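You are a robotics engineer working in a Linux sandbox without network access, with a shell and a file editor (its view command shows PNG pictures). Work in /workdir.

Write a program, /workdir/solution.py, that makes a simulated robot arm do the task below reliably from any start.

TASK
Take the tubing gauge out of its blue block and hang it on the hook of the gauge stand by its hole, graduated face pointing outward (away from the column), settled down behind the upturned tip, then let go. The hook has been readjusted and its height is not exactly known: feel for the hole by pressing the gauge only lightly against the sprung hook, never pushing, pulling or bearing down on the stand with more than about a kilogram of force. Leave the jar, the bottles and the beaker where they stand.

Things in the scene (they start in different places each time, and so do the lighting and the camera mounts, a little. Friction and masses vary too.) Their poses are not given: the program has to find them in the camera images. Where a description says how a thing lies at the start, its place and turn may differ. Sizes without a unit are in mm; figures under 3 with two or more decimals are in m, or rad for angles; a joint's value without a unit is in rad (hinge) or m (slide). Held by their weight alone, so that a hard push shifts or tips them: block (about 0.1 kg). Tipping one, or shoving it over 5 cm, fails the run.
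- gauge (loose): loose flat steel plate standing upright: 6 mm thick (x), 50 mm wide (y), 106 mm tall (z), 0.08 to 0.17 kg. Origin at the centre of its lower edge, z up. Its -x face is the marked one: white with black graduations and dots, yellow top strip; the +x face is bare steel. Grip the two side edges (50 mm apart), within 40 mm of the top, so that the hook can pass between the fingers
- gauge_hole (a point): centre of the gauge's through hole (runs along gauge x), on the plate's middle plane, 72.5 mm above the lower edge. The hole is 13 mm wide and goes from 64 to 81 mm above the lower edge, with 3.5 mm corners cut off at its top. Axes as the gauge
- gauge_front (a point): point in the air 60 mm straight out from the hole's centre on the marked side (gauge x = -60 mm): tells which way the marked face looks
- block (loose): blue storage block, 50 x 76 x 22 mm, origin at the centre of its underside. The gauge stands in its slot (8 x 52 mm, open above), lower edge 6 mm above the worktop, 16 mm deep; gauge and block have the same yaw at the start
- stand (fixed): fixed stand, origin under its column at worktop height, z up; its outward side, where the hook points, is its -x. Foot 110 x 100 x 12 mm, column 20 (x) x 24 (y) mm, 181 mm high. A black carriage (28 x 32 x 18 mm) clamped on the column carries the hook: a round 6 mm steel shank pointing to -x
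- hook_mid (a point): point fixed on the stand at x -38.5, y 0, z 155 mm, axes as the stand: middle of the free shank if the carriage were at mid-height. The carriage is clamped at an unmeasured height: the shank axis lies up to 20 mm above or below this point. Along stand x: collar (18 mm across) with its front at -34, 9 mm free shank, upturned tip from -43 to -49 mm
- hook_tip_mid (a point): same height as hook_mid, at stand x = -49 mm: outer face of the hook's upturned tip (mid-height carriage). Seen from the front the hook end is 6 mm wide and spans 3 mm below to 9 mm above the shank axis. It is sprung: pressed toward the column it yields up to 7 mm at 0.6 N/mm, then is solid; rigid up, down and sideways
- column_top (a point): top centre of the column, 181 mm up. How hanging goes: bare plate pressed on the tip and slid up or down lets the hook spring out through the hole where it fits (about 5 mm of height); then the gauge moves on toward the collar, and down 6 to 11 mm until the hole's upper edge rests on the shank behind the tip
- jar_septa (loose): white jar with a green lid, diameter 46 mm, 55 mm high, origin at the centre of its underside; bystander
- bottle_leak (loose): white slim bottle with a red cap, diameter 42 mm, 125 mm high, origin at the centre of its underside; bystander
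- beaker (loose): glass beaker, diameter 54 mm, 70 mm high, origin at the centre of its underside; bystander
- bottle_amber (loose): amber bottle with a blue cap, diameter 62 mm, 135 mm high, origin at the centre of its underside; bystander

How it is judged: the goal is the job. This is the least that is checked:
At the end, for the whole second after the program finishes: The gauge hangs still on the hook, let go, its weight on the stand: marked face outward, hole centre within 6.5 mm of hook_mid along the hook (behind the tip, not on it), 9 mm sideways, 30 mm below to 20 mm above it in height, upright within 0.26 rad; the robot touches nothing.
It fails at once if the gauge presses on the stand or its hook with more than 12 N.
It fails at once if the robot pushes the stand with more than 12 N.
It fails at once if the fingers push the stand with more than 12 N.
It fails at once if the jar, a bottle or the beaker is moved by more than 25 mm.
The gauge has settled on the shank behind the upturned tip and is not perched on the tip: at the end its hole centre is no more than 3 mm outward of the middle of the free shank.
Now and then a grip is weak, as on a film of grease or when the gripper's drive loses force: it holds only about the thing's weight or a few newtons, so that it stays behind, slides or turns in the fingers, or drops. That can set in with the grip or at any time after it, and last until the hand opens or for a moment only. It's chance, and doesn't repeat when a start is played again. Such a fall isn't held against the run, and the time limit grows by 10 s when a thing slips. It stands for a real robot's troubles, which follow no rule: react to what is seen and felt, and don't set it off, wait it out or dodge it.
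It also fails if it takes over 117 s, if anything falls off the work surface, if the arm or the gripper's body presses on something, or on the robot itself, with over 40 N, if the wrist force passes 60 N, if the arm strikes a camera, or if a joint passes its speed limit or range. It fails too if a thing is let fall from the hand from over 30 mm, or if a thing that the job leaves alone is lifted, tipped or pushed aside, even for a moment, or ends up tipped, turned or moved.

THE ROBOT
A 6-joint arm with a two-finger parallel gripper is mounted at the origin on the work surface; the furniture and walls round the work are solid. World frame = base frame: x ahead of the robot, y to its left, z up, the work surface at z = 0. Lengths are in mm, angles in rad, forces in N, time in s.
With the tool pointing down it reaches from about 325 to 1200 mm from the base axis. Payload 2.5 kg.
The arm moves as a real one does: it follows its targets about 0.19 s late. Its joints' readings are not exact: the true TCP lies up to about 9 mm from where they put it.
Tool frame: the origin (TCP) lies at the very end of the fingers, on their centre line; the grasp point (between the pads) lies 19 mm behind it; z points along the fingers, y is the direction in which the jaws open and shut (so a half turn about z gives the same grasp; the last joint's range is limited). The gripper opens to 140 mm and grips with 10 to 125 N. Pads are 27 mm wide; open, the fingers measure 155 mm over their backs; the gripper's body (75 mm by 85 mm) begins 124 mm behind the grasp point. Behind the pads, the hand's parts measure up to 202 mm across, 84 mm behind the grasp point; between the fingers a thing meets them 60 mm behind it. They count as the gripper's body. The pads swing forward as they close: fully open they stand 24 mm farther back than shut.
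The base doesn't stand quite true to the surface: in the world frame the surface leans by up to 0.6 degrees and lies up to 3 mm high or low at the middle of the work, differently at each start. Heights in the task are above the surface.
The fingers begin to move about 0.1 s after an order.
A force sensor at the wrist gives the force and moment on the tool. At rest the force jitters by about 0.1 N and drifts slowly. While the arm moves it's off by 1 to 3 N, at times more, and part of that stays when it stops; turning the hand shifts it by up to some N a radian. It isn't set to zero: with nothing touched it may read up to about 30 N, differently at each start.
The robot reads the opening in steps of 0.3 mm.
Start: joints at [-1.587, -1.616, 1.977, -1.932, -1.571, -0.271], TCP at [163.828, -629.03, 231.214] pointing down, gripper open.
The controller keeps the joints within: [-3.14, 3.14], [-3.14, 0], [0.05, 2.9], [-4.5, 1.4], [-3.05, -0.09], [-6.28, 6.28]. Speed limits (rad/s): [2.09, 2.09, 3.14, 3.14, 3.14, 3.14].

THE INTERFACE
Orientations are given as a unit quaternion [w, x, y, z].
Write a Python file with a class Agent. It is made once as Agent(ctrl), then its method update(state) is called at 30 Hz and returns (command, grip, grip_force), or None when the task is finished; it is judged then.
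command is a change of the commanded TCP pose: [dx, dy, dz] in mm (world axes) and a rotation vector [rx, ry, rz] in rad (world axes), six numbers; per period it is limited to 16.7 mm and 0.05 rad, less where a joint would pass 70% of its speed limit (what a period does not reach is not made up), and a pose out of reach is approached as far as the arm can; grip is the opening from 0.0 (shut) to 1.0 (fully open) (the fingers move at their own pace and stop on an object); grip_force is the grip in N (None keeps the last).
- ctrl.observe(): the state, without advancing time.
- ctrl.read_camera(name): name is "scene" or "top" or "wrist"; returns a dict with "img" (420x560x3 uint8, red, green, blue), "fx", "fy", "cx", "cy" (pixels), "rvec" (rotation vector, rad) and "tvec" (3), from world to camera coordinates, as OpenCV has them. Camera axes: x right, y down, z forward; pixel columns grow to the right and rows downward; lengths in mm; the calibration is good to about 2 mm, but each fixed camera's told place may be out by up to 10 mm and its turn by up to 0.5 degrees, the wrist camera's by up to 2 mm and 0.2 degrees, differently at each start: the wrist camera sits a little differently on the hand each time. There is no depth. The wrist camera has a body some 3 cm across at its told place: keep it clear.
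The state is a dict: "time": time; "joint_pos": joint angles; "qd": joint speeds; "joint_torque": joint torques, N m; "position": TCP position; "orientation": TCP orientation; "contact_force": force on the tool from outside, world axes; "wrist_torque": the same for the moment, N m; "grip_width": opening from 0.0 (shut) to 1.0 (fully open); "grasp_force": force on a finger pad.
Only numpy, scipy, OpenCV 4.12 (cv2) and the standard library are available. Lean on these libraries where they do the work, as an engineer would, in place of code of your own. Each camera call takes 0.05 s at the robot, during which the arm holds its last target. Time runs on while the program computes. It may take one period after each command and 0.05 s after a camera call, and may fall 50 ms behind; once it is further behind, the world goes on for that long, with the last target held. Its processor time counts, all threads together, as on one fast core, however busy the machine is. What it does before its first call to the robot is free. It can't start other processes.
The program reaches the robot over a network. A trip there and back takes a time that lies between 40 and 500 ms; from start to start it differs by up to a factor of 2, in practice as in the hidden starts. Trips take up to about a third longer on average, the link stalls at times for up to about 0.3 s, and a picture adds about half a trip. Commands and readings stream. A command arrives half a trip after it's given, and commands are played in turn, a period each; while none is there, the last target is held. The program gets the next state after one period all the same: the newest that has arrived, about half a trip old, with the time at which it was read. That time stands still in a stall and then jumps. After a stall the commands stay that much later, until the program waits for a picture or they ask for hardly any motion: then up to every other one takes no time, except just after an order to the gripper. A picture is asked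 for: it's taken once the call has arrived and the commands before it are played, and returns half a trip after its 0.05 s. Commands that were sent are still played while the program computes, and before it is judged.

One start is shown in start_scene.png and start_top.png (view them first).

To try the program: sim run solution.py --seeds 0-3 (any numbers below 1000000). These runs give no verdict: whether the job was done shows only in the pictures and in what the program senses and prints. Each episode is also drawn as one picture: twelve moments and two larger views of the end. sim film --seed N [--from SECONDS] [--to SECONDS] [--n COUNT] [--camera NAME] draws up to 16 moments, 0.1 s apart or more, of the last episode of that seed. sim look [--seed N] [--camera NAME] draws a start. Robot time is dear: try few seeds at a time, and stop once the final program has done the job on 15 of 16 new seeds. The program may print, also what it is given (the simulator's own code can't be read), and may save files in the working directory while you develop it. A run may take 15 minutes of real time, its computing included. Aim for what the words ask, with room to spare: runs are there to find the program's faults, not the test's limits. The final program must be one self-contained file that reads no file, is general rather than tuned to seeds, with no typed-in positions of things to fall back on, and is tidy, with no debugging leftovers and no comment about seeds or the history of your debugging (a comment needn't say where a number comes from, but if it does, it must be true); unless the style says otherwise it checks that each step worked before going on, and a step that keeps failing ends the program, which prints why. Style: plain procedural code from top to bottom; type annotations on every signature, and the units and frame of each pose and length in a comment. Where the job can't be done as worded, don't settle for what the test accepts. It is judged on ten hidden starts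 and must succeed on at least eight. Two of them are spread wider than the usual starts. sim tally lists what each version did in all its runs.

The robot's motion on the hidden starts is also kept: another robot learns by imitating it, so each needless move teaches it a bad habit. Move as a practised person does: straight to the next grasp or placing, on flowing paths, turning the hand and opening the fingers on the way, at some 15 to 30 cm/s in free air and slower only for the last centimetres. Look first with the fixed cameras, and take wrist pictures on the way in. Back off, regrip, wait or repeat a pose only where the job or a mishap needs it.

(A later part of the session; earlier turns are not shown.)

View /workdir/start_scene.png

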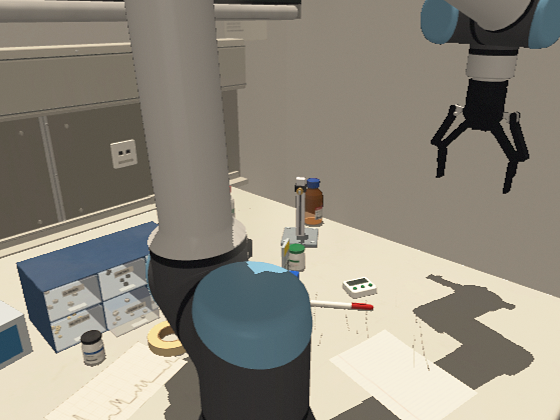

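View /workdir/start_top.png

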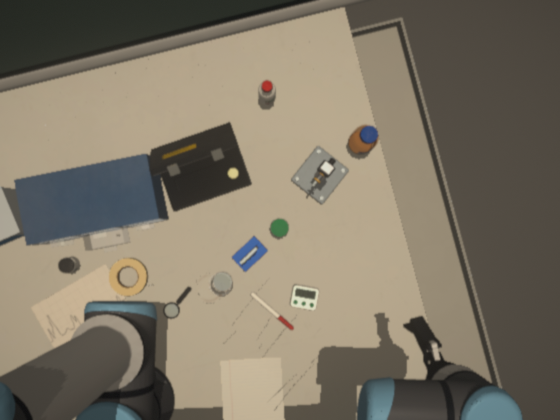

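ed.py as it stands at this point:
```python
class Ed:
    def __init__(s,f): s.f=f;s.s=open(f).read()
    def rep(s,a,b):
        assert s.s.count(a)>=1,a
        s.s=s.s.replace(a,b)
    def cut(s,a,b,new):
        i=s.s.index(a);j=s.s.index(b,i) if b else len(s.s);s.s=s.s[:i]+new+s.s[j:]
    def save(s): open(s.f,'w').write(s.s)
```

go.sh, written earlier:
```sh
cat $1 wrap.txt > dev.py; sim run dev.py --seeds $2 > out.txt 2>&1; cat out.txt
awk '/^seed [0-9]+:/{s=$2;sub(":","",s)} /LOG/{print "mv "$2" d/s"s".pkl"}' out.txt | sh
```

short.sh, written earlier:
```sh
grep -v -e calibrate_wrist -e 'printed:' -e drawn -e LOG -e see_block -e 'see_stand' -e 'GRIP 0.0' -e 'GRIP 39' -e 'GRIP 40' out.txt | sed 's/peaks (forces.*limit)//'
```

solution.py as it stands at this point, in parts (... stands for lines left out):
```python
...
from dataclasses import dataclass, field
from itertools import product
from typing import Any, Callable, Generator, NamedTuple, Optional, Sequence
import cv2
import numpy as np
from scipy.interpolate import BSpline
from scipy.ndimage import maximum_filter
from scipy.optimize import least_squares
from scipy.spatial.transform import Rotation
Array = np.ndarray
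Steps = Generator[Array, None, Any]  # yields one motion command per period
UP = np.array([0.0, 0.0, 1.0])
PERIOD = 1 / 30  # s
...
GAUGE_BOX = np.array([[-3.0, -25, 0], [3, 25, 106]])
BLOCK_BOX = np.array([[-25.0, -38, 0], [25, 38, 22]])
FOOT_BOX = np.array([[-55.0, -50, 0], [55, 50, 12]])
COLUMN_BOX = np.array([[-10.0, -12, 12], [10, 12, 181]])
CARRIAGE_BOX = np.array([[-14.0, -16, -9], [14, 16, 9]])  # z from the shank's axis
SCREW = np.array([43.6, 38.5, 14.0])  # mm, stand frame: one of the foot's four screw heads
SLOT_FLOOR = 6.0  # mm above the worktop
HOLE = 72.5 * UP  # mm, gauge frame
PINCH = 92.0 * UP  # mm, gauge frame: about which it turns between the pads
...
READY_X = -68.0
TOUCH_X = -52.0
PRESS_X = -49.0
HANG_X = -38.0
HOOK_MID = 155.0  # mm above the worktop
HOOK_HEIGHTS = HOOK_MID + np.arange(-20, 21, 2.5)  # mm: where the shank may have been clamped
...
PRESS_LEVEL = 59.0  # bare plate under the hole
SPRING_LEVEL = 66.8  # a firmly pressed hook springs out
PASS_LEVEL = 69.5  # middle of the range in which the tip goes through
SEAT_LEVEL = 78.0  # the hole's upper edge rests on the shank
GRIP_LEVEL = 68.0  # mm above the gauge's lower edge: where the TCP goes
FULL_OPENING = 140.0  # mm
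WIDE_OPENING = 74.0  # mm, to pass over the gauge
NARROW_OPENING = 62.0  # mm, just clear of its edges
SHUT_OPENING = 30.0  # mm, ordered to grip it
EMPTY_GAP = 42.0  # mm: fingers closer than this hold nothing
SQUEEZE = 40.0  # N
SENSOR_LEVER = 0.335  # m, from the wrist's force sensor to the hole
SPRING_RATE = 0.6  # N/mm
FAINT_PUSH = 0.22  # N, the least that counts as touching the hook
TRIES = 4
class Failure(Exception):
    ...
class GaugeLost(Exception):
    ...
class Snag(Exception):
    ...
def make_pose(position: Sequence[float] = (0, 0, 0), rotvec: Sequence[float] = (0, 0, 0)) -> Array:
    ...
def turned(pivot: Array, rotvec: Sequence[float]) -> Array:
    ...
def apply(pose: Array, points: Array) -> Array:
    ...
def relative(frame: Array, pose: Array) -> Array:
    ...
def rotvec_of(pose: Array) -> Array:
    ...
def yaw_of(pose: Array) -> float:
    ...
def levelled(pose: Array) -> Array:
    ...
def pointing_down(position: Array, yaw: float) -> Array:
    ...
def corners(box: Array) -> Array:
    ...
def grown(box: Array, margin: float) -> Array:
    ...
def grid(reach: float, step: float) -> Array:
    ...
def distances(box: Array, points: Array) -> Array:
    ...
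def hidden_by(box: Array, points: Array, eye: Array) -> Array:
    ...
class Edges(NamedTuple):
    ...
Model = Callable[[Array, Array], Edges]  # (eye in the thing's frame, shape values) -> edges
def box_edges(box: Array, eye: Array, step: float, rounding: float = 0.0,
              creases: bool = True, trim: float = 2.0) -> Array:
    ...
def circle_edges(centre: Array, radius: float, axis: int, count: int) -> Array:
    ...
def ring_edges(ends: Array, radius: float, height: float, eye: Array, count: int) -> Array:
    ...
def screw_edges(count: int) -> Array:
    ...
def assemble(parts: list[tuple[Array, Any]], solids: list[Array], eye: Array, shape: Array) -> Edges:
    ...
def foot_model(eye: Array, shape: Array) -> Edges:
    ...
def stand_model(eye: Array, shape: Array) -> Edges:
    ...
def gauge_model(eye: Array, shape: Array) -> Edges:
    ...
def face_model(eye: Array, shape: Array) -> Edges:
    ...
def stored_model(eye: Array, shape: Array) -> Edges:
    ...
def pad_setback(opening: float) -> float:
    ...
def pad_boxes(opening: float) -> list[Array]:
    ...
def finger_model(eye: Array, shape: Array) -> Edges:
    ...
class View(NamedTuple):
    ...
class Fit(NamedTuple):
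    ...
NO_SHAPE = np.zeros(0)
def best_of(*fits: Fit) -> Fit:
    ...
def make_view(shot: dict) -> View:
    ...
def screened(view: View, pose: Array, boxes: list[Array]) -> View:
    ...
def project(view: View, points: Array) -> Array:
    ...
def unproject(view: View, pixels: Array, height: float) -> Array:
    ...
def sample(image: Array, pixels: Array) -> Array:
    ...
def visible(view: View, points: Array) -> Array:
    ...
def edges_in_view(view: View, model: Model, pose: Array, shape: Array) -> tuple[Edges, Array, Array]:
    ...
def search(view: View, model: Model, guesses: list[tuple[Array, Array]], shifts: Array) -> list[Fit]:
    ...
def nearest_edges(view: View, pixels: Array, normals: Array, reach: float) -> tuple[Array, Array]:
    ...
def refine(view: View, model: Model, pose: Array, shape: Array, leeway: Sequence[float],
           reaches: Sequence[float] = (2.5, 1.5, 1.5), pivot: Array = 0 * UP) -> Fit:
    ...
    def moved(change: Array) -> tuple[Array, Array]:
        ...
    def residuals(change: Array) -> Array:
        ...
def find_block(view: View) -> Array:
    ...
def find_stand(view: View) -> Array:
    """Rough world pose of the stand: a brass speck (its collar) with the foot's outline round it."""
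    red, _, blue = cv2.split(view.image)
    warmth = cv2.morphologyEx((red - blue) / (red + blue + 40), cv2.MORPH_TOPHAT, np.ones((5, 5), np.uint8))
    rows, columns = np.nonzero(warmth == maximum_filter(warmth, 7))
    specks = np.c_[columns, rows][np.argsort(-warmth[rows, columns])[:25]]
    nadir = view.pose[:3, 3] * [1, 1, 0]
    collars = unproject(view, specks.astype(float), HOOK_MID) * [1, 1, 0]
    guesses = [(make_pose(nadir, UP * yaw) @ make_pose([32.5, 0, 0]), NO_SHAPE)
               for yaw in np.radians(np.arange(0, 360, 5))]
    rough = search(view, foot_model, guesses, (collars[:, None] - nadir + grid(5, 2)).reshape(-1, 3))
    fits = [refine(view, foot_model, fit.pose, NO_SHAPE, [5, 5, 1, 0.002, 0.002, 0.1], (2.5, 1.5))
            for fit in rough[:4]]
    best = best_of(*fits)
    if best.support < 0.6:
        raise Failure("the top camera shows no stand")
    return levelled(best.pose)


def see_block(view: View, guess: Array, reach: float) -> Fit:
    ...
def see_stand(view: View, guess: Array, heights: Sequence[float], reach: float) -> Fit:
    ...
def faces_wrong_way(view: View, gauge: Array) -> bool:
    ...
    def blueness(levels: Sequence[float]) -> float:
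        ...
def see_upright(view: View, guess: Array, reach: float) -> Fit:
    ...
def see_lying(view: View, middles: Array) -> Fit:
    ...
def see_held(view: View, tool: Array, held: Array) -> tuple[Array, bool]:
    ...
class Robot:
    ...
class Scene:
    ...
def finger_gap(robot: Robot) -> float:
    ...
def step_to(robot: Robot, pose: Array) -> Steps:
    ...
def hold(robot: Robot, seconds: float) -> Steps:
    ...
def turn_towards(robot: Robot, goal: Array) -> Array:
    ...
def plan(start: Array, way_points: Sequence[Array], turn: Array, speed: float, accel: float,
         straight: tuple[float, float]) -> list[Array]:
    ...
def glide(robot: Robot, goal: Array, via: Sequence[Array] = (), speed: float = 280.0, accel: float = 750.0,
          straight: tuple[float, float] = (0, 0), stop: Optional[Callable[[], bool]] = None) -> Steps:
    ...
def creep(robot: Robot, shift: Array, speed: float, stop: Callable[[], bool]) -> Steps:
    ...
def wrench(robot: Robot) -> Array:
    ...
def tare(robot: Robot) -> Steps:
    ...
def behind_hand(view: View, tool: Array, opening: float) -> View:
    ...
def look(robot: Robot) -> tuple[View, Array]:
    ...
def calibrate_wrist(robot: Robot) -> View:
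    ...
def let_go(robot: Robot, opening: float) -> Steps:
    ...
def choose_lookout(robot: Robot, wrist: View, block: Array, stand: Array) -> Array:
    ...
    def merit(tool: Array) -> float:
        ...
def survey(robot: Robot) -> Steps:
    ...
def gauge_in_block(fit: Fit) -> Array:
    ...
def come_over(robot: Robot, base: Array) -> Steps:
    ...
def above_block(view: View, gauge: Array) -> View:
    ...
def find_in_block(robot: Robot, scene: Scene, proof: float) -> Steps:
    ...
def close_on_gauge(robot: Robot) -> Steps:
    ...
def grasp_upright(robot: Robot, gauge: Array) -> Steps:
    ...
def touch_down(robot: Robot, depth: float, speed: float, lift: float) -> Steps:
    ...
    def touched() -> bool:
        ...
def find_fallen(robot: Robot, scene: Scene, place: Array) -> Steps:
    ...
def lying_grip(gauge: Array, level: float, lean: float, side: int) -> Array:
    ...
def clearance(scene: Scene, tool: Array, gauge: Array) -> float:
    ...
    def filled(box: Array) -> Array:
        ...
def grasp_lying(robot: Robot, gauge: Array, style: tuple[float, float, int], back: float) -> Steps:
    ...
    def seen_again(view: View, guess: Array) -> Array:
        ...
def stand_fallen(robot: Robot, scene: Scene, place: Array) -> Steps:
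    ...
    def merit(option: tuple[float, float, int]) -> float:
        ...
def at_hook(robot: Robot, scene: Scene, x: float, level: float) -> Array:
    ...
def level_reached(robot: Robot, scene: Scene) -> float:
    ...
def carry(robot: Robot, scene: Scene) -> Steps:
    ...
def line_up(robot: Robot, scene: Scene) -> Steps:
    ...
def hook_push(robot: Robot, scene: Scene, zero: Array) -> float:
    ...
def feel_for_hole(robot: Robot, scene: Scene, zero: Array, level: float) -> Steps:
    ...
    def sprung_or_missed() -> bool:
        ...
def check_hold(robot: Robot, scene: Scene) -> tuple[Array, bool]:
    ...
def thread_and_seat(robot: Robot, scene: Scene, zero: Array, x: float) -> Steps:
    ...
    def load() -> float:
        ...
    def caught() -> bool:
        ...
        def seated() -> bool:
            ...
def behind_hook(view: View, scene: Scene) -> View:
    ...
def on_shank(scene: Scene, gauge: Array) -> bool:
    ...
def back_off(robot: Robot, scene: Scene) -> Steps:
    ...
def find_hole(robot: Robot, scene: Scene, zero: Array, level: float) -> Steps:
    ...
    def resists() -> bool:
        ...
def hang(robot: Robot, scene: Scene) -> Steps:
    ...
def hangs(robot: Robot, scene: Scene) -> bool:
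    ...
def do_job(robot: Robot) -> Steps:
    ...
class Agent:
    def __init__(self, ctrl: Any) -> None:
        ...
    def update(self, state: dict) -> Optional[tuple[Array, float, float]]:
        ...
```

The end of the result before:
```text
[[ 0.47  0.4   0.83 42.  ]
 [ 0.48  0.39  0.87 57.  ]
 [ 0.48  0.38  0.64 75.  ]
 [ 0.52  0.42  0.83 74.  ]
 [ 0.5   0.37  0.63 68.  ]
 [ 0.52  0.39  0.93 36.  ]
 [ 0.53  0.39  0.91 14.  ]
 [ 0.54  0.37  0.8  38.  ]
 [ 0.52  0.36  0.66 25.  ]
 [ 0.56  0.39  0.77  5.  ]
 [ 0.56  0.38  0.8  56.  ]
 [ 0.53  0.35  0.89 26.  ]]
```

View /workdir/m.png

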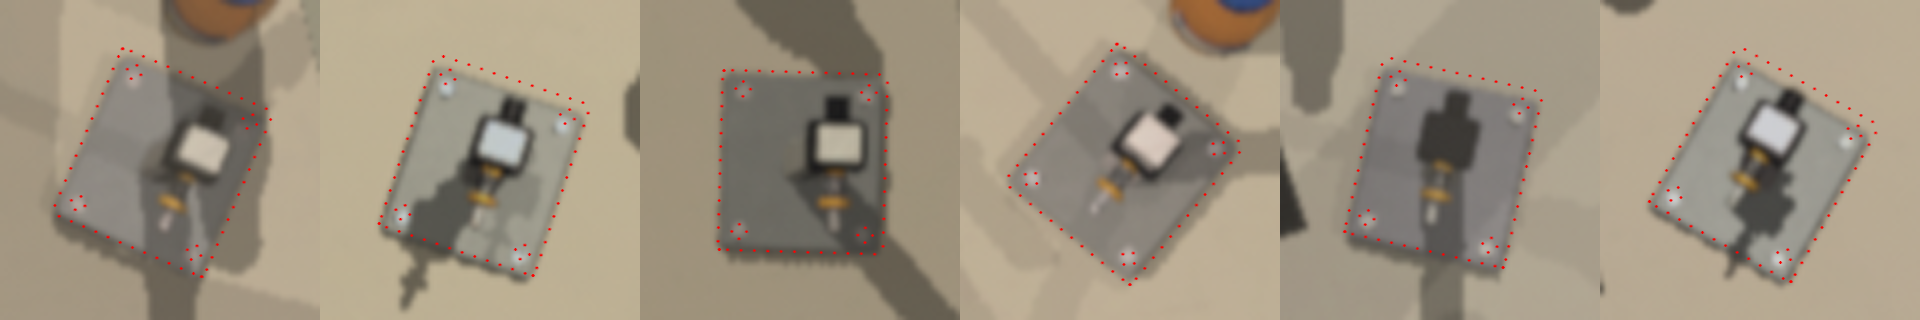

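```bash
cd /workdir; sed -i 's/    if best.support < 0.6:\n        raise Failure("the top/X/' part_a.py; python3 - <<'E'
from ed import Ed
e=Ed('part_a.py')
e.rep('''    if best.support < 0.6:
        raise Failure("the top''','''    if best.support < 0.45:
        raise Failure("the top''')
e.save()
E
cat part_a.py part_b.py > solution.py; cat part_b.py | head -330
```

```bash
cd /workdir; tail -n +331 part_b.py; bash go.sh solution.py 25,45,49,52,61,68 > /dev/null; bash short.sh; grep -e see_block -e see_stand out.txt
```

```text
# ---------------------------------------------------------------- driving the robot

@dataclass
class Robot:
    ctrl: Any
    state: dict
    target: Array  # commanded tool pose, world frame
    mount: Array = field(default_factory=lambda: np.eye(4))  # wrist camera's pose, tool frame
    mount_fix: Array = field(default_factory=lambda: np.eye(4))  # that pose in the told camera frame
    opening: float = FULL_OPENING  # mm, as ordered
    held: Optional[Array] = None  # the gauge's pose in the tool frame while it is gripped


@dataclass
class Scene:
    block: Array  # world pose; its -x is the gauge's marked side
    stand: Array  # world pose, as last seen
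    hook_height: float  # mm above the worktop, as seen
    hook: Array  # world pose with the stand's axes, where the shank's axis meets the column's
    clearing: Array  # mm, world, z = 0: open worktop by the arm's resting place


def finger_gap(robot: Robot) -> float:
    """Measured opening in mm."""
    return FULL_OPENING * robot.state["grip_width"]


def step_to(robot: Robot, pose: Array) -> Steps:
    """Command a world pose of the tool for one period, and keep an eye on the grip."""
    command = np.r_[pose[:3, 3] - robot.target[:3, 3], rotvec_of(pose @ np.linalg.inv(robot.target))]
    robot.target = pose
    yield command
    if robot.held is not None and finger_gap(robot) < EMPTY_GAP:
        raise GaugeLost


def hold(robot: Robot, seconds: float) -> Steps:
    """Keep the target."""
    for _ in range(round(seconds / PERIOD)):
        yield from step_to(robot, robot.target)


def turn_towards(robot: Robot, goal: Array) -> Array:
    """Rotation vector (rad, world) to a tool pose: the short way, if the last joint's range allows."""
    turn = rotvec_of(goal @ np.linalg.inv(robot.target))
    joints = robot.state["joint_pos"]
    swing = np.arctan2(goal[1, 3], goal[0, 3]) - np.arctan2(*robot.state["position"][1::-1])
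    if abs(joints[5] + swing - turn[2]) > 5.9 and abs(turn[2]) > 0.5:
        turn *= 1 - 2 * np.pi / np.linalg.norm(turn)
    return turn


def plan(start: Array, way_points: Sequence[Array], turn: Array, speed: float, accel: float,
         straight: tuple[float, float]) -> list[Array]:
    """World poses of the tool, one per period, on a curve that rounds the way points (mm, world).

    speed is in mm/s and accel in mm/s^2. The hand makes its turn (rad, world) on the way,
    but not on the first and last stretch, whose lengths (mm) are given by straight.
    """
    polygon = np.array([start[:3, 3], *way_points])
    degree = min(2, len(polygon) - 1)
    knots = np.r_[np.zeros(degree), np.linspace(0, 1, len(polygon) - degree + 1), np.ones(degree)]
    points = BSpline(knots, polygon, degree)(np.linspace(0, 1, 200))
    chords = np.diff(points, axis=0)
    lengths = np.linalg.norm(chords, axis=1) + 1e-6
    way = np.r_[0, np.cumsum(lengths)]
    first, last = np.minimum(straight, 0.35 * way[-1])
    share = np.clip((way - first) / (way[-1] - first - last), 0, 1)
    share = share * share * (3 - 2 * share)
    bend = np.linalg.norm(np.gradient(chords / lengths[:, None], axis=0), axis=1)
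    lengths = np.maximum(lengths, np.diff(share) * np.linalg.norm(turn) * 200)  # a radian counts as 200 mm
    along = np.cumsum(lengths) - lengths / 2
    limit = np.minimum.reduce([np.full(len(along), speed ** 2), accel * lengths / (bend + 1e-9),
                               2 * accel * along, accel * (lengths.sum() - along)])
    pace = np.sqrt(np.min(limit + 2 * accel * np.abs(along[:, None] - along), axis=1))
    times = np.r_[0, np.cumsum(lengths / pace)]
    poses = []
    for time in np.linspace(0, times[-1], int(times[-1] / PERIOD) + 2)[1:]:
        pose = make_pose(rotvec=turn * np.interp(time, times, share)) @ start
        pose[:3, 3] = [np.interp(time, times, column) for column in points.T]
        poses.append(pose)
    return poses


def glide(robot: Robot, goal: Array, via: Sequence[Array] = (), speed: float = 280.0, accel: float = 750.0,
          straight: tuple[float, float] = (0, 0), stop: Optional[Callable[[], bool]] = None) -> Steps:
    """Move to a world pose of the tool (see plan); returns True if stop ended the move early."""
    for pose in plan(robot.target, [*via, goal[:3, 3]], turn_towards(robot, goal), speed, accel, straight):
        yield from step_to(robot, pose)
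        if stop is not None and stop():
            return True
    return False


def creep(robot: Robot, shift: Array, speed: float, stop: Callable[[], bool]) -> Steps:
    """Move steadily (mm/s) by a shift (mm, world axes); returns True as soon as stop says so."""
    count = max(1, round(np.linalg.norm(shift) / (speed * PERIOD)))
    for _ in range(count):
        yield from step_to(robot, make_pose(shift / count) @ robot.target)
        if stop():
            return True
    return False


def wrench(robot: Robot) -> Array:
    """Force (N) and moment (N m) at the wrist, world axes, with the sensor's offset in them."""
    return np.r_[robot.state["contact_force"], robot.state["wrist_torque"]]


def tare(robot: Robot) -> Steps:
    """Returns the mean wrench over a few periods at rest."""
    readings = []
    for _ in range(4):
        yield from step_to(robot, robot.target)
        readings.append(wrench(robot))
    return np.mean(readings, axis=0)


def behind_hand(view: View, tool: Array, opening: float) -> View:
    """A wrist view with the gripper in the way, at a world pose of the tool and an opening (mm)."""
    root = -pad_setback(opening) - 46  # mm, tool frame z
    links = [np.array([[-20, -105, -200], [20, 5 - opening / 2, root]]),
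             np.array([[-20, opening / 2 - 5, -200], [20, 105, root]]),
             np.array([[-20, -105, -200], [20, 105, root - 67]])]
    return screened(view, tool, [grown(pad, 1.5) for pad in pad_boxes(opening)] + links)


def look(robot: Robot) -> tuple[View, Array]:
    """Take a wrist picture; also gives the tool's world pose at that moment."""
    view = make_view(robot.ctrl.read_camera("wrist"))
    robot.state = robot.ctrl.observe()
    view = view._replace(pose=view.pose @ robot.mount_fix)
    tool = view.pose @ np.linalg.inv(robot.mount)
    return behind_hand(view, tool, finger_gap(robot)), tool


def calibrate_wrist(robot: Robot) -> View:
    """At rest, find the camera's place on the hand, sideways from the fingers in its picture."""
    view = make_view(robot.ctrl.read_camera("wrist"))
    told = relative(robot.target, view.pose)
    fit = refine(view, finger_model, robot.target, np.array([finger_gap(robot)]),
                 [2, 3, 2, 0.001, 0.001, 0.001, 2], (6, 4, 2, 1.5))
    error = relative(robot.target, fit.pose)[1, 3] if fit.support > 0.6 else 0.0  # mm, tool frame y
    robot.mount = make_pose([0, -error, 0]) @ told
    robot.mount_fix = relative(told, robot.mount)
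    return view


def let_go(robot: Robot, opening: float) -> Steps:
    """Open the fingers to an opening (mm) and give them time to leave the gauge."""
    robot.held, robot.opening = None, opening
    yield from hold(robot, 0.25)


# ---------------------------------------------------------------- looking and picking

def choose_lookout(robot: Robot, wrist: View, block: Array, stand: Array) -> Array:
    """World pose of the tool on the way in that shows a face of the gauge and the hook from aside."""
    start = robot.target[:3, 3]
    goal = block[:3, 3] + UP * start[2]
    ahead = (goal - start) / np.linalg.norm(goal - start)
    gauge = apply(block, corners(np.array([[-22, -42, 20], [22, 42, 112]])))  # mm, with room for error
    head = apply(stand, corners(np.array([[-55, -30, 140], [25, 30, 181]])))

    def merit(tool: Array) -> float:
        view = behind_hand(wrist._replace(pose=tool @ robot.mount), tool, FULL_OPENING)
        seen = visible(view, np.r_[gauge, head])
        to_gauge, to_head = view.pose[:3, 3] - gauge.mean(axis=0), view.pose[:3, 3] - head.mean(axis=0)
        face = abs(to_gauge @ block[:3, 0]) / np.linalg.norm(to_gauge)
        slant = np.linalg.norm(to_head[:2]) / np.linalg.norm(to_head)
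        way = np.linalg.norm(tool[:3, 3] - start) + np.linalg.norm(tool[:3, 3] - goal)
        turn = np.linalg.norm(rotvec_of(relative(robot.target, tool)))
        return (300 * seen[:8].mean() + 700 * min(face, 0.28) + 150 * seen[8:].mean()
                + 200 * min(slant, 0.4) - way - 30 * turn)

    options = product((60, 100, 140, 180), (-70, -35, 0, 35, 70), (-0.6, -0.3, 0, 0.3))
    return max((pointing_down(goal - back * ahead + side * np.cross(UP, ahead), yaw_of(robot.target) + turn)
                for back, side, turn in options), key=merit)


def survey(robot: Robot) -> Steps:
    """Find block and stand from above, and again on the way in; returns the Scene."""
    rest = robot.target[:3, 3]  # mm, world
    top = make_view(robot.ctrl.read_camera("top"))
    wrist = calibrate_wrist(robot)
    block, stand = find_block(top), find_stand(top)
    yield from glide(robot, choose_lookout(robot, wrist, block, stand))
    view, _ = look(robot)
    seen = see_block(view, block, 28)
    if seen.support > 0.5:
        stand = make_pose((seen.pose - block)[:3, 3] * [1, 1, 0]) @ stand  # the top camera errs alike for both
    fit = see_stand(view, stand, HOOK_HEIGHTS, 14)
    height = HOOK_MID
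    if fit.support > 0.65:
        stand, height = levelled(fit.pose), fit.shape[0]
        block[2, 3] = stand[2, 3]  # both are on the worktop, and the stand shows its height better
        seen = see_block(view, block, 28)
    if seen.support > 0.5:
        block = levelled(seen.pose)
        if faces_wrong_way(view, gauge_in_block(seen)):
            block = block @ make_pose(rotvec=UP * np.pi)
    return Scene(block, stand, height, make_pose(height * UP) @ stand, 0.85 * rest * [1, 1, 0])


def gauge_in_block(fit: Fit) -> Array:
    """World pose of the gauge, from a fit of stored_model."""
    return levelled(fit.pose) @ make_pose([*fit.shape, SLOT_FLOOR])


def come_over(robot: Robot, base: Array) -> Steps:
    """Bring the open hand over a gauge standing at a world pose; returns the wrist view from there."""
    robot.opening = WIDE_OPENING
    over = pointing_down(base[:3, 3] + 140 * UP, yaw_of(base))
    via = over[:3, 3] + UP * max(robot.target[2, 3] - over[2, 3], 5)
    yield from glide(robot, over, [via], straight=(0, 15))
    return look(robot)[0]


def above_block(view: View, gauge: Array) -> View:
    """The view with the block in the way of a gauge that stands in it at a world pose."""
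    return screened(view, gauge, [BLOCK_BOX + [[0, 0, -SLOT_FLOOR], [0, 0, 2 - SLOT_FLOOR]]])


def find_in_block(robot: Robot, scene: Scene, proof: float) -> Steps:
    """Come over the block, camera on the gauge's bare side; returns the gauge's world pose.

    Returns None if less than the share proof of its outline is seen there.
    """
    for _ in range(TRIES):
        view = yield from come_over(robot, scene.block @ make_pose(SLOT_FLOOR * UP))
        fit = see_block(view, scene.block, 8)
        if fit.support < 0.65:
            fit = best_of(fit, see_block(view, scene.block, 28))
        gauge = gauge_in_block(fit)
        standing = see_upright(above_block(view, gauge), gauge, 1)
        if fit.support < 0.45 or standing.support < proof:
            return None
        scene.block = levelled(fit.pose)
        if not faces_wrong_way(view, standing.pose):
            return gauge
        scene.block = scene.block @ make_pose(rotvec=UP * np.pi)
    raise Failure("the gauge's bare face cannot be told from its marked one")


def close_on_gauge(robot: Robot) -> Steps:
    """Grip, and grip again if the pads do not press as ordered; returns what look gives."""
    for tries_left in reversed(range(TRIES)):
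        robot.opening = SHUT_OPENING
        yield from hold(robot, 0.4)
        sight = look(robot)
        if not EMPTY_GAP < finger_gap(robot) < 54:
            raise GaugeLost
        if robot.state["grasp_force"] > 0.7 * SQUEEZE or not tries_left:
            return sight
        robot.opening = NARROW_OPENING
        yield from hold(robot, 0.3)


def grasp_upright(robot: Robot, gauge: Array) -> Steps:
    """From above, grip the side edges of a gauge that stands at a world pose."""
    grasp = pointing_down(apply(gauge, GRIP_LEVEL * UP), yaw_of(gauge))
    yield from glide(robot, grasp, [grasp[:3, 3] + 50 * UP], speed=180)
    yield from hold(robot, 0.1)
    view, tool = yield from close_on_gauge(robot)
    robot.held = relative(tool, see_upright(above_block(view, gauge), gauge, 2).pose)


# ---------------------------------------------------------------- getting a fallen gauge back

def touch_down(robot: Robot, depth: float, speed: float, lift: float) -> Steps:
    """Sink (mm/s) by up to depth (mm) until something is felt, then stay lift (mm) above that place."""
    def touched() -> bool:
        return wrench(robot)[2] - zero[2] > 2

    yield from hold(robot, 0.6)
    zero = yield from tare(robot)
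    if not (yield from creep(robot, -depth * UP, speed, touched)):
        raise Failure("the worktop is not felt where it should be")
    rise = robot.state["position"][2] + lift - robot.target[2, 3]
    yield from glide(robot, make_pose(rise * UP) @ robot.target, speed=30)
    yield from hold(robot, 0.2)


def find_fallen(robot: Robot, scene: Scene, place: Array) -> Steps:
    """Look down on the worktop round a world point (mm); returns the lying gauge's world pose."""
    robot.opening = FULL_OPENING
    yaw = yaw_of(robot.target)
    for offset in ([-50, 0, 0], [-130, 0, 0], [-50, 130, 0], [-50, -130, 0]):  # mm, along and across yaw
        spot = apply(make_pose([*place[:2], scene.block[2, 3]], UP * yaw), np.array(offset, float))
        over = pointing_down(spot + 250 * UP, yaw)
        yield from glide(robot, over, [robot.target[:3, 3] * [1, 1, 0] + over[2, 3] * UP])
        view, _ = look(robot)
        middles = unproject(view, view.lens[None, 2:] - [0, 60], scene.block[2, 3] + 4) + grid(170, 2.5)
        for pose, box, margin in ((scene.stand, FOOT_BOX, 0), (scene.block, BLOCK_BOX, 20)):
            middles = middles[distances(box * [1, 1, 0], apply(np.linalg.inv(pose), middles) * [1, 1, 0]) > margin]
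        fit = see_lying(view, middles)
        if fit.support > 0.7:
            return fit.pose
    raise Failure("the gauge has fallen and is not seen lying on the worktop")


def lying_grip(gauge: Array, level: float, lean: float, side: int) -> Array:
    """World pose of the tool astride a lying gauge at a level (mm), its tips as low as the underside.

    The hand leans (rad) towards the gauge's top end; side (1 or -1) picks the half turn.
    """
    normal = gauge[:3, 0] * np.sign(gauge[2, 0])
    along = -(normal * np.cos(lean) + gauge[:3, 2] * np.sin(lean))
    jaws = side * gauge[:3, 1]
    tips = apply(gauge, level * UP) + normal * (13.5 * abs(np.sin(lean)) - 3)
    pose = make_pose(tips + pad_setback(NARROW_OPENING) * along)
    pose[:3, :3] = np.c_[np.cross(jaws, along), jaws, along]
    return pose


def clearance(scene: Scene, tool: Array, gauge: Array) -> float:
    """Least room (mm) to stand and block, for the hand at a world pose and on its way in and out."""
    def filled(box: Array) -> Array:
        return np.array(list(product(*(np.linspace(*ends, int(np.ptp(ends) / 9) + 2) for ends in box.T))))

    head = np.array([[-49, -16, -9], [30, 16, 9]]) + scene.hook_height * UP  # mm, stand frame
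    tall = apply(scene.stand, np.vstack([filled(COLUMN_BOX), filled(head)]))
    low = np.vstack([apply(scene.stand, filled(FOOT_BOX)), apply(scene.block, filled(BLOCK_BOX))])
    hand = [np.array([[-20, -80, -150], [20, 80, -60]]), np.array([[-45, -45, -330], [45, 45, -135]]),
            np.array([[40, -40, -245], [100, 20, -205]])]  # links, body, camera: mm, tool frame
    pads = pad_boxes(NARROW_OPENING)
    room = min(3 * distances(pad, apply(np.linalg.inv(tool), low)).min() for pad in pads)
    for back in range(0, 220, 20):
        shift = -back * tool[:3, 2]
        local = apply(np.linalg.inv(tool), tall - shift)
```

```text
        room = min(room, distances(GAUGE_BOX, apply(np.linalg.inv(gauge), tall - shift)).min(),
                   *(distances(box, local).min() for box in hand + pads))
    return room


def grasp_lying(robot: Robot, gauge: Array, style: tuple[float, float, int], back: float) -> Steps:
    """Grip a gauge lying near a world pose, coming in from back (mm) behind lying_grip(gauge, *style)."""
    def seen_again(view: View, guess: Array) -> Array:
        fit = see_lying(view, apply(guess, GAUGE_BOX.mean(axis=0)) + grid(20, 2))
        agrees = fit.support > 0.6 and np.linalg.norm(rotvec_of(relative(guess, fit.pose))) < 0.5
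        return fit.pose if agrees else guess

    robot.opening = NARROW_OPENING
    behind = lying_grip(gauge, *style) @ make_pose(-back * UP)
    via = robot.target[:3, 3] + UP * max(behind[2, 3] - robot.target[2, 3], 1)
    yield from glide(robot, behind, [via], speed=250, straight=(20, 0))
    gauge = seen_again(look(robot)[0], gauge)
    grip = lying_grip(gauge, *style)
    yield from glide(robot, make_pose(8 * UP) @ grip, [apply(grip, -0.5 * back * UP) + 8 * UP], speed=150, accel=400)
    yield from touch_down(robot, 18, 1.8, 2.0)
    gauge = make_pose((robot.target[2, 3] - 2.0 - grip[2, 3]) * UP) @ gauge  # at the felt worktop's height
    view, tool = yield from close_on_gauge(robot)
    robot.held = relative(tool, seen_again(view, gauge))


def stand_fallen(robot: Robot, scene: Scene, place: Array) -> Steps:
    """Stand a gauge that fell near a world point (mm) on its edge again; returns its world pose.

    The hand cannot tilt a quarter turn among the things, so the gauge is first laid down in
    the open. There it is gripped with the hand leaning 45 degrees, and set up as that leans over.
    """
    gauge = yield from find_fallen(robot, scene, place)

    def merit(option: tuple[float, float, int]) -> float:
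        grip = lying_grip(gauge, *option)
        turn = np.linalg.norm(rotvec_of(relative(robot.target, grip)))
        return min(clearance(scene, grip, gauge), 18) - 0.08 * abs(option[0] - 53) - 5 * abs(option[1]) - turn

    style = max(product((53, 35, 71, 22, 84, 14, 92), (0, -0.3, 0.3, -0.6, 0.6), (1, -1)), key=merit)
    if clearance(scene, lying_grip(gauge, *style), gauge) < 6:
        raise Failure("the gauge has fallen where the hand cannot get at it")
    yield from grasp_lying(robot, gauge, style, 200)

    # Lay it across the line from the robot's base, so that the hand leans sideways both times.
    normal = UP * np.sign(gauge[2, 0])
    top_end = np.cross(UP, scene.clearing) / np.linalg.norm(scene.clearing[:2])
    top_end *= np.copysign(1, top_end @ gauge[:3, 2])
    gauge = make_pose(scene.clearing + (scene.block[2, 3] + 4) * UP - 53 * top_end)
    gauge[:3, :3] = np.c_[normal, np.cross(top_end, normal), top_end]
    hover = make_pose(14 * UP) @ gauge @ np.linalg.inv(robot.held)
    out = apply(robot.target, -230 * UP)
    yield from glide(robot, make_pose(out - robot.target[:3, 3]) @ robot.target, speed=200)
    yield from glide(robot, hover, [hover[:3, 3] * [1, 1, 0] + out[2] * UP], speed=250, straight=(40, 60))
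    yield from touch_down(robot, 26, 2.5, 0.7)
    gauge[2, 3] = min(gauge[2, 3], (robot.target @ robot.held)[2, 3])
    yield from let_go(robot, NARROW_OPENING)
    camera_up = 1 if lying_grip(gauge, 72, np.pi / 4, 1)[2, 0] > 0 else -1
    yield from grasp_lying(robot, gauge, (72, np.pi / 4, camera_up), 90)

    lying = robot.target @ robot.held
    upright = make_pose(scene.clearing + (lying[2, 3] - 3) * UP)
    upright[:3, :3] = np.c_[-normal[2] * top_end, np.cross(UP, -normal[2] * top_end), UP]
    hover = make_pose(11 * UP) @ upright @ np.linalg.inv(robot.held)
    via = [robot.target[:3, 3] + 110 * UP, hover[:3, 3] + 50 * UP]
    yield from glide(robot, hover, via, speed=170, accel=400, straight=(25, 15))
    yield from touch_down(robot, 22, 2.5, 0.0)
    yield from let_go(robot, WIDE_OPENING)
    yield from glide(robot, make_pose(65 * UP) @ robot.target, speed=200)
    view = yield from come_over(robot, upright)
    fit = see_upright(view, upright, 8)
    if fit.support < 0.55:
        raise GaugeLost
    return levelled(fit.pose)


# ---------------------------------------------------------------- hanging

def at_hook(robot: Robot, scene: Scene, x: float, level: float) -> Array:
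    """World pose of the tool that has the gauge upright at stand x, the shank at a level on it (mm)."""
    return scene.hook @ make_pose([x, 0, -level]) @ np.linalg.inv(robot.held)


def level_reached(robot: Robot, scene: Scene) -> float:
    """Level (mm) of the shank on the plate when the newest state was read."""
    return float(at_hook(robot, scene, 0, 0)[2, 3] - robot.state["position"][2])


def carry(robot: Robot, scene: Scene) -> Steps:
    """Lift the gauge straight out and swing it over the low things to just in front of the hook."""
    ready = at_hook(robot, scene, READY_X, PRESS_LEVEL)
    start = apply(np.linalg.inv(scene.stand), robot.target[:3, 3])  # mm, stand frame
    front = np.array([min(READY_X - 30, (start[0] + READY_X) / 2), 0.2 * start[1], 0])
    passing = np.linalg.norm(np.linspace(start, front, 20)[:, :2], axis=1).min()
    cruise = max(scene.block[2, 3] + GRIP_LEVEL + (105 if passing > 80 else 215), ready[2, 3])  # mm, world z
    rise = robot.target[:3, 3] * [1, 1, 0] + cruise * UP
    via = [(robot.target[:3, 3] + rise) / 2 - 20 * UP, rise, apply(scene.stand, front) * [1, 1, 0] + cruise * UP]
    yield from glide(robot, ready, via, speed=250, straight=(45, 20))


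def line_up(robot: Robot, scene: Scene) -> Steps:
    """In front of the hook, measure gauge and hook in one picture."""
    for _ in range(TRIES):
        yield from hold(robot, 0.1)
        view, tool = look(robot)
        robot.held, _ = see_held(view, tool, robot.held)
        view = screened(view, tool @ robot.held, [grown(GAUGE_BOX, 1.5)])
        fit = see_stand(view, scene.stand, [scene.hook_height], 6)
        if fit.support < 0.75:
            fit = best_of(fit, see_stand(view, scene.stand, HOOK_HEIGHTS, 24))
        if fit.support < 0.6:
            continue
        scene.stand = levelled(fit.pose)
        if fit.support > 0.75 and abs(fit.shape[0] - scene.hook_height) > 3:
            scene.hook[2, 3] += fit.shape[0] - scene.hook_height
            scene.hook_height = fit.shape[0]
        # Seen from above, the hook's direction is sharp but its height is not: keep the height.
        pixel = project(view, apply(fit.pose, np.array([[HANG_X, 0, fit.shape[0]]])))
        shank = unproject(view, pixel, scene.hook[2, 3])[0]
        scene.hook = make_pose(shank, UP * yaw_of(fit.pose)) @ make_pose([-HANG_X, 0, 0])
        ready = at_hook(robot, scene, READY_X, PRESS_LEVEL)
        error = relative(robot.target, ready)
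        if np.linalg.norm(error[:3, 3]) < 9 and np.linalg.norm(rotvec_of(error)) < 0.06:
            return
        yield from glide(robot, ready, speed=100)
    raise Failure("gauge and hook cannot be lined up in the wrist camera")


def hook_push(robot: Robot, scene: Scene, zero: Array) -> float:
    """Force (N) of the hook on the plate, from the wrist's moment, which is the quieter reading."""
    return float((wrench(robot) - zero)[3:] @ scene.hook[:3, 1] / SENSOR_LEVER)


def feel_for_hole(robot: Robot, scene: Scene, zero: Array, level: float) -> Steps:
    """Press on the tip at a level (mm) and slide down until the hook springs out.

    Corrects the hook's height by where it did. Returns the firmest push (N), 0 if none was felt.
    """
    pressed = at_hook(robot, scene, PRESS_X, level)
    firmest = 0.0

    def sprung_or_missed() -> bool:
        nonlocal firmest
        push = hook_push(robot, scene, zero)
        if push > 4.5 or wrench(robot)[2] - zero[2] > 3:
            raise Snag("the hook resists too much")
        if (pressed[:3, 3] - robot.state["position"]) @ scene.hook[:3, 0] > 2:
            return False  # this reading is still from the way in
        firmest = max(firmest, push)
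        if firmest < FAINT_PUSH:
            return level_reached(robot, scene) > level + 1
        return push < max(0.3 * firmest, 0.5 * FAINT_PUSH)

    yield from glide(robot, pressed, [at_hook(robot, scene, TOUCH_X - 8, level)[:3, 3]], speed=40, accel=120)
    if not (yield from creep(robot, 2 * (level - SPRING_LEVEL) * UP, 4.0, sprung_or_missed)):
        raise Snag("the hook did not spring out")
    if firmest < FAINT_PUSH:
        return 0.0
    early = np.interp(firmest, (0.2, 0.65, 1.5), (1.3, 0.6, 0))  # mm: a light push ends on the rounded tip
    scene.hook[2, 3] += SPRING_LEVEL - early - level_reached(robot, scene)
    return firmest


def check_hold(robot: Robot, scene: Scene) -> tuple[Array, bool]:
    """At the hook, what see_held makes of a new wrist picture."""
    view, tool = look(robot)
    return see_held(behind_hook(view, scene), tool, robot.held)


def thread_and_seat(robot: Robot, scene: Scene, zero: Array, x: float) -> Steps:
    """Move on to stand x (mm) behind the tip, and down until the shank carries the gauge."""
    def load() -> float:
        return float(wrench(robot)[2] - zero[2])

    def caught() -> bool:
        return abs(load()) > 2.5 or abs(hook_push(robot, scene, zero)) > 2.5

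    if (yield from glide(robot, at_hook(robot, scene, x, PASS_LEVEL), speed=15, accel=100, stop=caught)):
        raise Snag("the tip caught in the hole")
    lowered = at_hook(robot, scene, x, SEAT_LEVEL - 0.8)
    early = yield from glide(robot, lowered, speed=9, accel=100, stop=caught)
    if not early:
        loads = []

        def seated() -> bool:
            loads.append(load())
            return len(loads) > 8 and np.mean(loads[-2:]) > np.median(loads[:8]) + 0.9

        felt = yield from creep(robot, -4.5 * UP, 1.5, seated)
        if felt and abs(level_reached(robot, scene) - SEAT_LEVEL) < 2.5:
            return
    # The seat was not where it should be: take the load off and let a picture decide.
    rise = robot.state["position"][2] - robot.target[2, 3]
    yield from glide(robot, make_pose(rise * UP) @ robot.target, speed=30)
    robot.held, _ = check_hold(robot, scene)
    if not on_shank(scene, robot.target @ robot.held):
        raise Snag("the gauge did not settle behind the tip")


def behind_hook(view: View, scene: Scene) -> View:
    """The view with the stand's column, spring and collar in the way."""
    spring = np.array([[-34.5, -10, -9], [-10, 10, 9]])  # mm, hook frame
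    return screened(view, scene.hook, [spring, CARRIAGE_BOX, COLUMN_BOX - scene.hook_height * UP])


def on_shank(scene: Scene, gauge: Array) -> bool:
    """Whether a gauge at a world pose has its hole on the free shank, behind the tip."""
    x, y, z = apply(relative(scene.hook, gauge), SEAT_LEVEL * UP)
    return x > HANG_X - 3 and abs(y) < 4.5 and abs(z) < 4


def back_off(robot: Robot, scene: Scene) -> Steps:
    """Bring the gauge back in front of the hook, lifting it over the tip if it is behind it."""
    x, _, z = apply(relative(scene.hook, robot.target @ robot.held), HOLE) - HOLE
    level = -z
    if x > PRESS_X + 1 and level > PASS_LEVEL:
        level = PASS_LEVEL
        yield from glide(robot, at_hook(robot, scene, x, level), speed=10, accel=100)
    via = [at_hook(robot, scene, ahead, level)[:3, 3] for ahead in (min(x, TOUCH_X) - 1, READY_X)]
    yield from glide(robot, at_hook(robot, scene, READY_X, PRESS_LEVEL), via, speed=30, accel=150, straight=(15, 0))


def find_hole(robot: Robot, scene: Scene, zero: Array, level: float) -> Steps:
    """Get the tip into the hole, searching from a level (mm); returns the stand x (mm) to hang at."""
    def resists() -> bool:
        return hook_push(robot, scene, zero) > 2 * FAINT_PUSH

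    seen_height = scene.hook[2, 3]  # mm, world
    push = yield from feel_for_hole(robot, scene, zero, level)
    if push == 0:
        held, slipped = check_hold(robot, scene)
        if not slipped:
            raise Snag("the hook was not felt")
        # The grip is too weak to press with: the hole's height has to be taken from sight.
        robot.held[2, 3] += apply(held, HOLE)[2] - apply(robot.held, HOLE)[2]
    yield from glide(robot, at_hook(robot, scene, PRESS_X, PASS_LEVEL), speed=10, accel=100)
    held, slipped = check_hold(robot, scene)
    if not slipped and push > 1 and abs(scene.hook[2, 3] - seen_height) < 5:
        tip_error = PRESS_X - push / SPRING_RATE - TOUCH_X  # mm, stand x: the spring tells where the tip is
        return HANG_X + np.clip(tip_error, -1.5, 1.5)
    # The push may have ended because the gauge gave way: make sure slowly that the way is free.
    if slipped:
        robot.held = held
    if (yield from glide(robot, at_hook(robot, scene, HANG_X - 4, PASS_LEVEL), speed=4, accel=50, stop=resists)):
        raise Snag("the tip is not in the hole")
    return HANG_X


def hang(robot: Robot, scene: Scene) -> Steps:
    """Get the gauge onto the shank; each new go searches a longer stretch of the plate."""
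    for attempt in range(TRIES):
        worktop = scene.hook[2, 3] - scene.hook_height  # mm, world z
        try:
            yield from line_up(robot, scene)
            zero = yield from tare(robot)
            x = yield from find_hole(robot, scene, zero, PRESS_LEVEL - 5 * attempt)
            yield from thread_and_seat(robot, scene, zero, x)
            return
        except Snag as snag:
            print(f"backing off the hook: {snag}")
            yield from back_off(robot, scene)
            scene.hook[2, 3] = worktop + scene.hook_height  # forget what that go seemed to feel
    raise Failure("the gauge would not go onto the hook")


def hangs(robot: Robot, scene: Scene) -> bool:
    """Whether a wrist picture shows the gauge hanging behind the tip."""
    view = behind_hook(look(robot)[0], scene)
    seat = scene.hook @ make_pose([HANG_X, 0, 0])
    guesses = [(seat @ make_pose(rotvec=(roll, pitch, 0)) @ make_pose(-SEAT_LEVEL * UP), NO_SHAPE)
               for roll, pitch in product((-0.1, -0.05, 0, 0.05, 0.1), repeat=2)]
    rough = search(view, gauge_model, guesses, grid(3, 1))[0]
    fit = refine(view, gauge_model, rough.pose, NO_SHAPE, [3, 3, 0.3, 0.05, 0.05, 0.1])
    return fit.support > 0.58 and on_shank(scene, fit.pose)


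def do_job(robot: Robot) -> Steps:
    """The whole task; a gauge that gets away is fetched again from where it went."""
    scene = yield from survey(robot)
    place = scene.block[:3, 3]  # mm, world: where the gauge was last known to be
    try_block = True
    for attempt in range(TRIES):
        try:
            gauge = None
            if try_block:
                gauge = yield from find_in_block(robot, scene, 0.66 if attempt else 0.4)
            if gauge is None:
                gauge = yield from stand_fallen(robot, scene, place)
            scene.hook[2, 3] = scene.block[2, 3] + scene.hook_height  # block and stand share the worktop
            yield from grasp_upright(robot, gauge)
            yield from carry(robot, scene)
            yield from hang(robot, scene)
        except GaugeLost:
            print("the gauge got away from the fingers")
        place = robot.state["position"]
        try_block = robot.held is not None and np.linalg.norm((place - scene.block[:3, 3])[:2]) < 45
        yield from let_go(robot, WIDE_OPENING)
        if np.linalg.norm(apply(np.linalg.inv(scene.hook), place)[:2] - [HANG_X, 0]) < 20:
            yield from glide(robot, make_pose(65 * UP) @ robot.target, speed=200)
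            if hangs(robot, scene):
                print("the gauge hangs on the hook")
                return
    raise Failure("the gauge keeps getting away")


class Agent:
    def __init__(self, ctrl: Any) -> None:
        state = ctrl.observe()
        rotvec = Rotation.from_quat(state["orientation"], scalar_first=True).as_rotvec()
        self.robot = Robot(ctrl, state, make_pose(state["position"], rotvec))
        self.steps = do_job(self.robot)

    def update(self, state: dict) -> Optional[tuple[Array, float, float]]:
        self.robot.state = state
        try:
            command = next(self.steps)
        except StopIteration:
            return None
        except Failure as failure:
            print(f"stopped: {failure}")
            return None
        return command, self.robot.opening / FULL_OPENING, SQUEEZE
seed 25: ran (20.91 s, 0.76 s of it while the program computed)
  : {'wrist_N': 12.68, 'joint_speed': 0.43}
    10.85   held [-0.25  0.15 -0.24] pitch 0.4 False ['0.95']
    14.32   pop: height fix -0.5 push 2.12
    15.01   held [ 0.24 -0.14  0.59] pitch 0.0 False ['0.89']
    18.11   seat 78.5
    18.44   GRIP 18.5 gap 49.3
    19.44   hangs [ 462.9  -502.06   76.97] -23.3 [] 0.86
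    the gauge hangs on the hook
      peak force at hook 2.9
seed 45: ran (21.2 s, 0.78 s of it while the program computed)
  : {'wrist_N': 10.28, 'joint_speed': 0.3}
     7.15   GRIP 6.5 gap 49.8
    10.81   held [0.22 0.38 0.22] pitch -0.4 False ['0.96']
    14.47   pop: height fix -0.6 push 1.97
    15.18   held [0.06 0.1  0.09] pitch 0.0 False ['0.95']
    18.31   seat 78.4
    19.73   hangs [ 467.19 -505.34   92.14] -3.1 [] 0.98
    the gauge hangs on the hook
      peak force at hook 3.7
seed 49: ran (20.75 s, 0.74 s of it while the program computed)
  : {'wrist_N': 9.54, 'joint_speed': 0.38}
    10.45   held [ 0.12 -0.03  0.44] pitch 0.1 False ['0.89']
    14.02   pop: height fix -0.6 push 2.24
    14.75   held [0.13 0.04 0.27] pitch 0.0 False ['0.86']
    17.88   seat 78.4
    19.28   hangs [ 416.21 -438.29   77.11] -10.9 [] 0.96
    the gauge hangs on the hook
      peak force at hook 3.9
seed 52: ran (20.22 s, 0.78 s of it while the program computed)
  : {'wrist_N': 14.22, 'joint_speed': 0.49}
     7.70   GRIP 29.3 gap 49.0
     7.73   GRIP 13.3 gap 49.6
     7.97   GRIP 9.3 gap 49.6
     8.12   GRIP 45.1 gap 48.2
    10.38   held [ 0.24  0.14 -1.66] pitch 0.2 False ['0.99']
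    13.39   pop: height fix 1.5 push 1.76
    14.09   held [-0.01  0.05 -0.11] pitch -0.0 False ['0.96']
    17.31   seat 78.4
    18.75   hangs [ 498.42 -432.82   64.75] -39.8 [] 0.99
    the gauge hangs on the hook
      peak force at hook 4.0
seed 61: ran (21.82 s, 0.7 s of it while the program computed)
  : {'wrist_N': 9.63, 'joint_speed': 0.49}
    11.73   held [0.09 0.03 0.36] pitch -0.0 False ['0.95']
    15.04   pop: height fix 0.2 push 1.81
    15.72   held [0.05 0.   0.09] pitch 0.0 False ['0.97']
    18.88   seat 78.3
    19.27   GRIP 18.2 gap 49.6
    20.34   hangs [ 421.73 -352.55   80.57] -7.5 [] 0.93
    the gauge hangs on the hook
      peak force at hook 4.5
seed 68: ran (19.27 s, 0.83 s of it while the program computed)
  : {'wrist_N': 11.51, 'joint_speed': 0.33}
     9.64   held [ 0.33  0.14 -0.12] pitch -0.8 False ['0.88']
    12.62   pop: height fix 1.8 push 1.52
    13.23   held [ 0.01  0.06 -0.11] pitch -0.0 False ['0.90']
    16.48   seat 78.5
    17.82   hangs [ 536.28 -354.28  103.48] -11.4 [] 0.98
    the gauge hangs on the hook
      peak force at hook 4.4
6 run
     3.12   see_block [ 422.61 -303.1     2.14] 52.2 [-0.09  0.07] 0.88
     3.12   see_stand [ 500.26 -518.14    5.94] -23.3 [147.98] 0.90
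     3.12   see_block [ 422.33 -303.86    5.13] 52.1 [-0.15  0.04] 0.87
     6.46   see_block [ 419.72 -306.6     4.39] 51.8 [0.56 0.02] 0.90
    10.85   see_stand [ 496.88 -518.21    5.98] -23.2 [151.1] 0.84
     3.43   see_block [ 425.5  -212.54    0.27] 156.7 [ 0.03 -0.09] 0.89
     3.43   see_stand [ 505.42 -506.08    6.14] -2.9 [166.1] 0.93
     3.43   see_block [ 426.12 -213.98    4.4 ] 157.0 [0.03 0.07] 0.87
     5.37   see_block [ 425.34 -215.17    4.74] -23.1 [0.22 0.1 ] 0.89
    10.81   see_stand [ 504.52 -508.16    5.45] -2.9 [165.34] 0.80
     2.86   see_block [ 414.64 -319.99    3.08] 78.8 [-0.28  0.02] 0.77
     2.86   see_stand [ 453.64 -447.18    2.89] -11.4 [150.95] 0.94
     2.86   see_block [ 414.19 -320.47    4.79] 78.7 [-0.35 -0.05] 0.77
     5.97   see_block [ 415.81 -321.75    4.65] 79.2 [0.34 0.27] 0.84
    10.45   see_stand [ 453.66 -447.44    4.39] -11.5 [151.27] 0.89
     3.77   see_block [ 431.93 -122.58    1.38] 63.4 [-0.3   0.24] 0.88
     3.77   see_stand [ 531.5  -457.96    1.6 ] -39.8 [139.88] 0.94
     3.77   see_block [ 431.87 -122.92    2.25] 63.5 [-0.33  0.24] 0.88
     5.83   see_block [ 432.23 -121.12    1.37] -117.0 [ 0.58 -0.19] 0.89
    10.38   see_stand [ 527.59 -458.27    1.74] -39.8 [142.54] 0.86
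     3.62   see_block [ 425.87 -121.11    0.34] 75.1 [-0.34  0.07] 0.93
     3.62   see_stand [ 463.01 -356.39   -0.07] -7.6 [158.26] 0.95
     3.62   see_block [ 425.87 -121.15    0.36] 75.1 [-0.34  0.08] 0.93
     7.17   see_block [ 426.35 -124.32    0.08] 75.2 [0.38 0.16] 0.90
    11.73   see_stand [ 460.17 -358.7     0.29] -7.7 [160.1] 0.89
     3.61   see_block [ 444.22 -150.97    1.13] 168.0 [ 0.21 -0.14] 0.86
     3.61   see_stand [ 575.08 -361.9     8.77] -11.3 [173.16] 0.83
     3.61   see_block [ 445.08 -152.5     6.8 ] 168.4 [ 0.09 -0.01] 0.82
     5.73   see_block [ 444.59 -152.1     6.59] -11.6 [-0.12 -0.01] 0.85
     9.64   see_stand [ 575.   -363.45    4.55] -11.3 [171.08] 0.54
     9.64   see_stand [ 575.05 -363.31    6.02] -11.2 [174.88] 0.85
```

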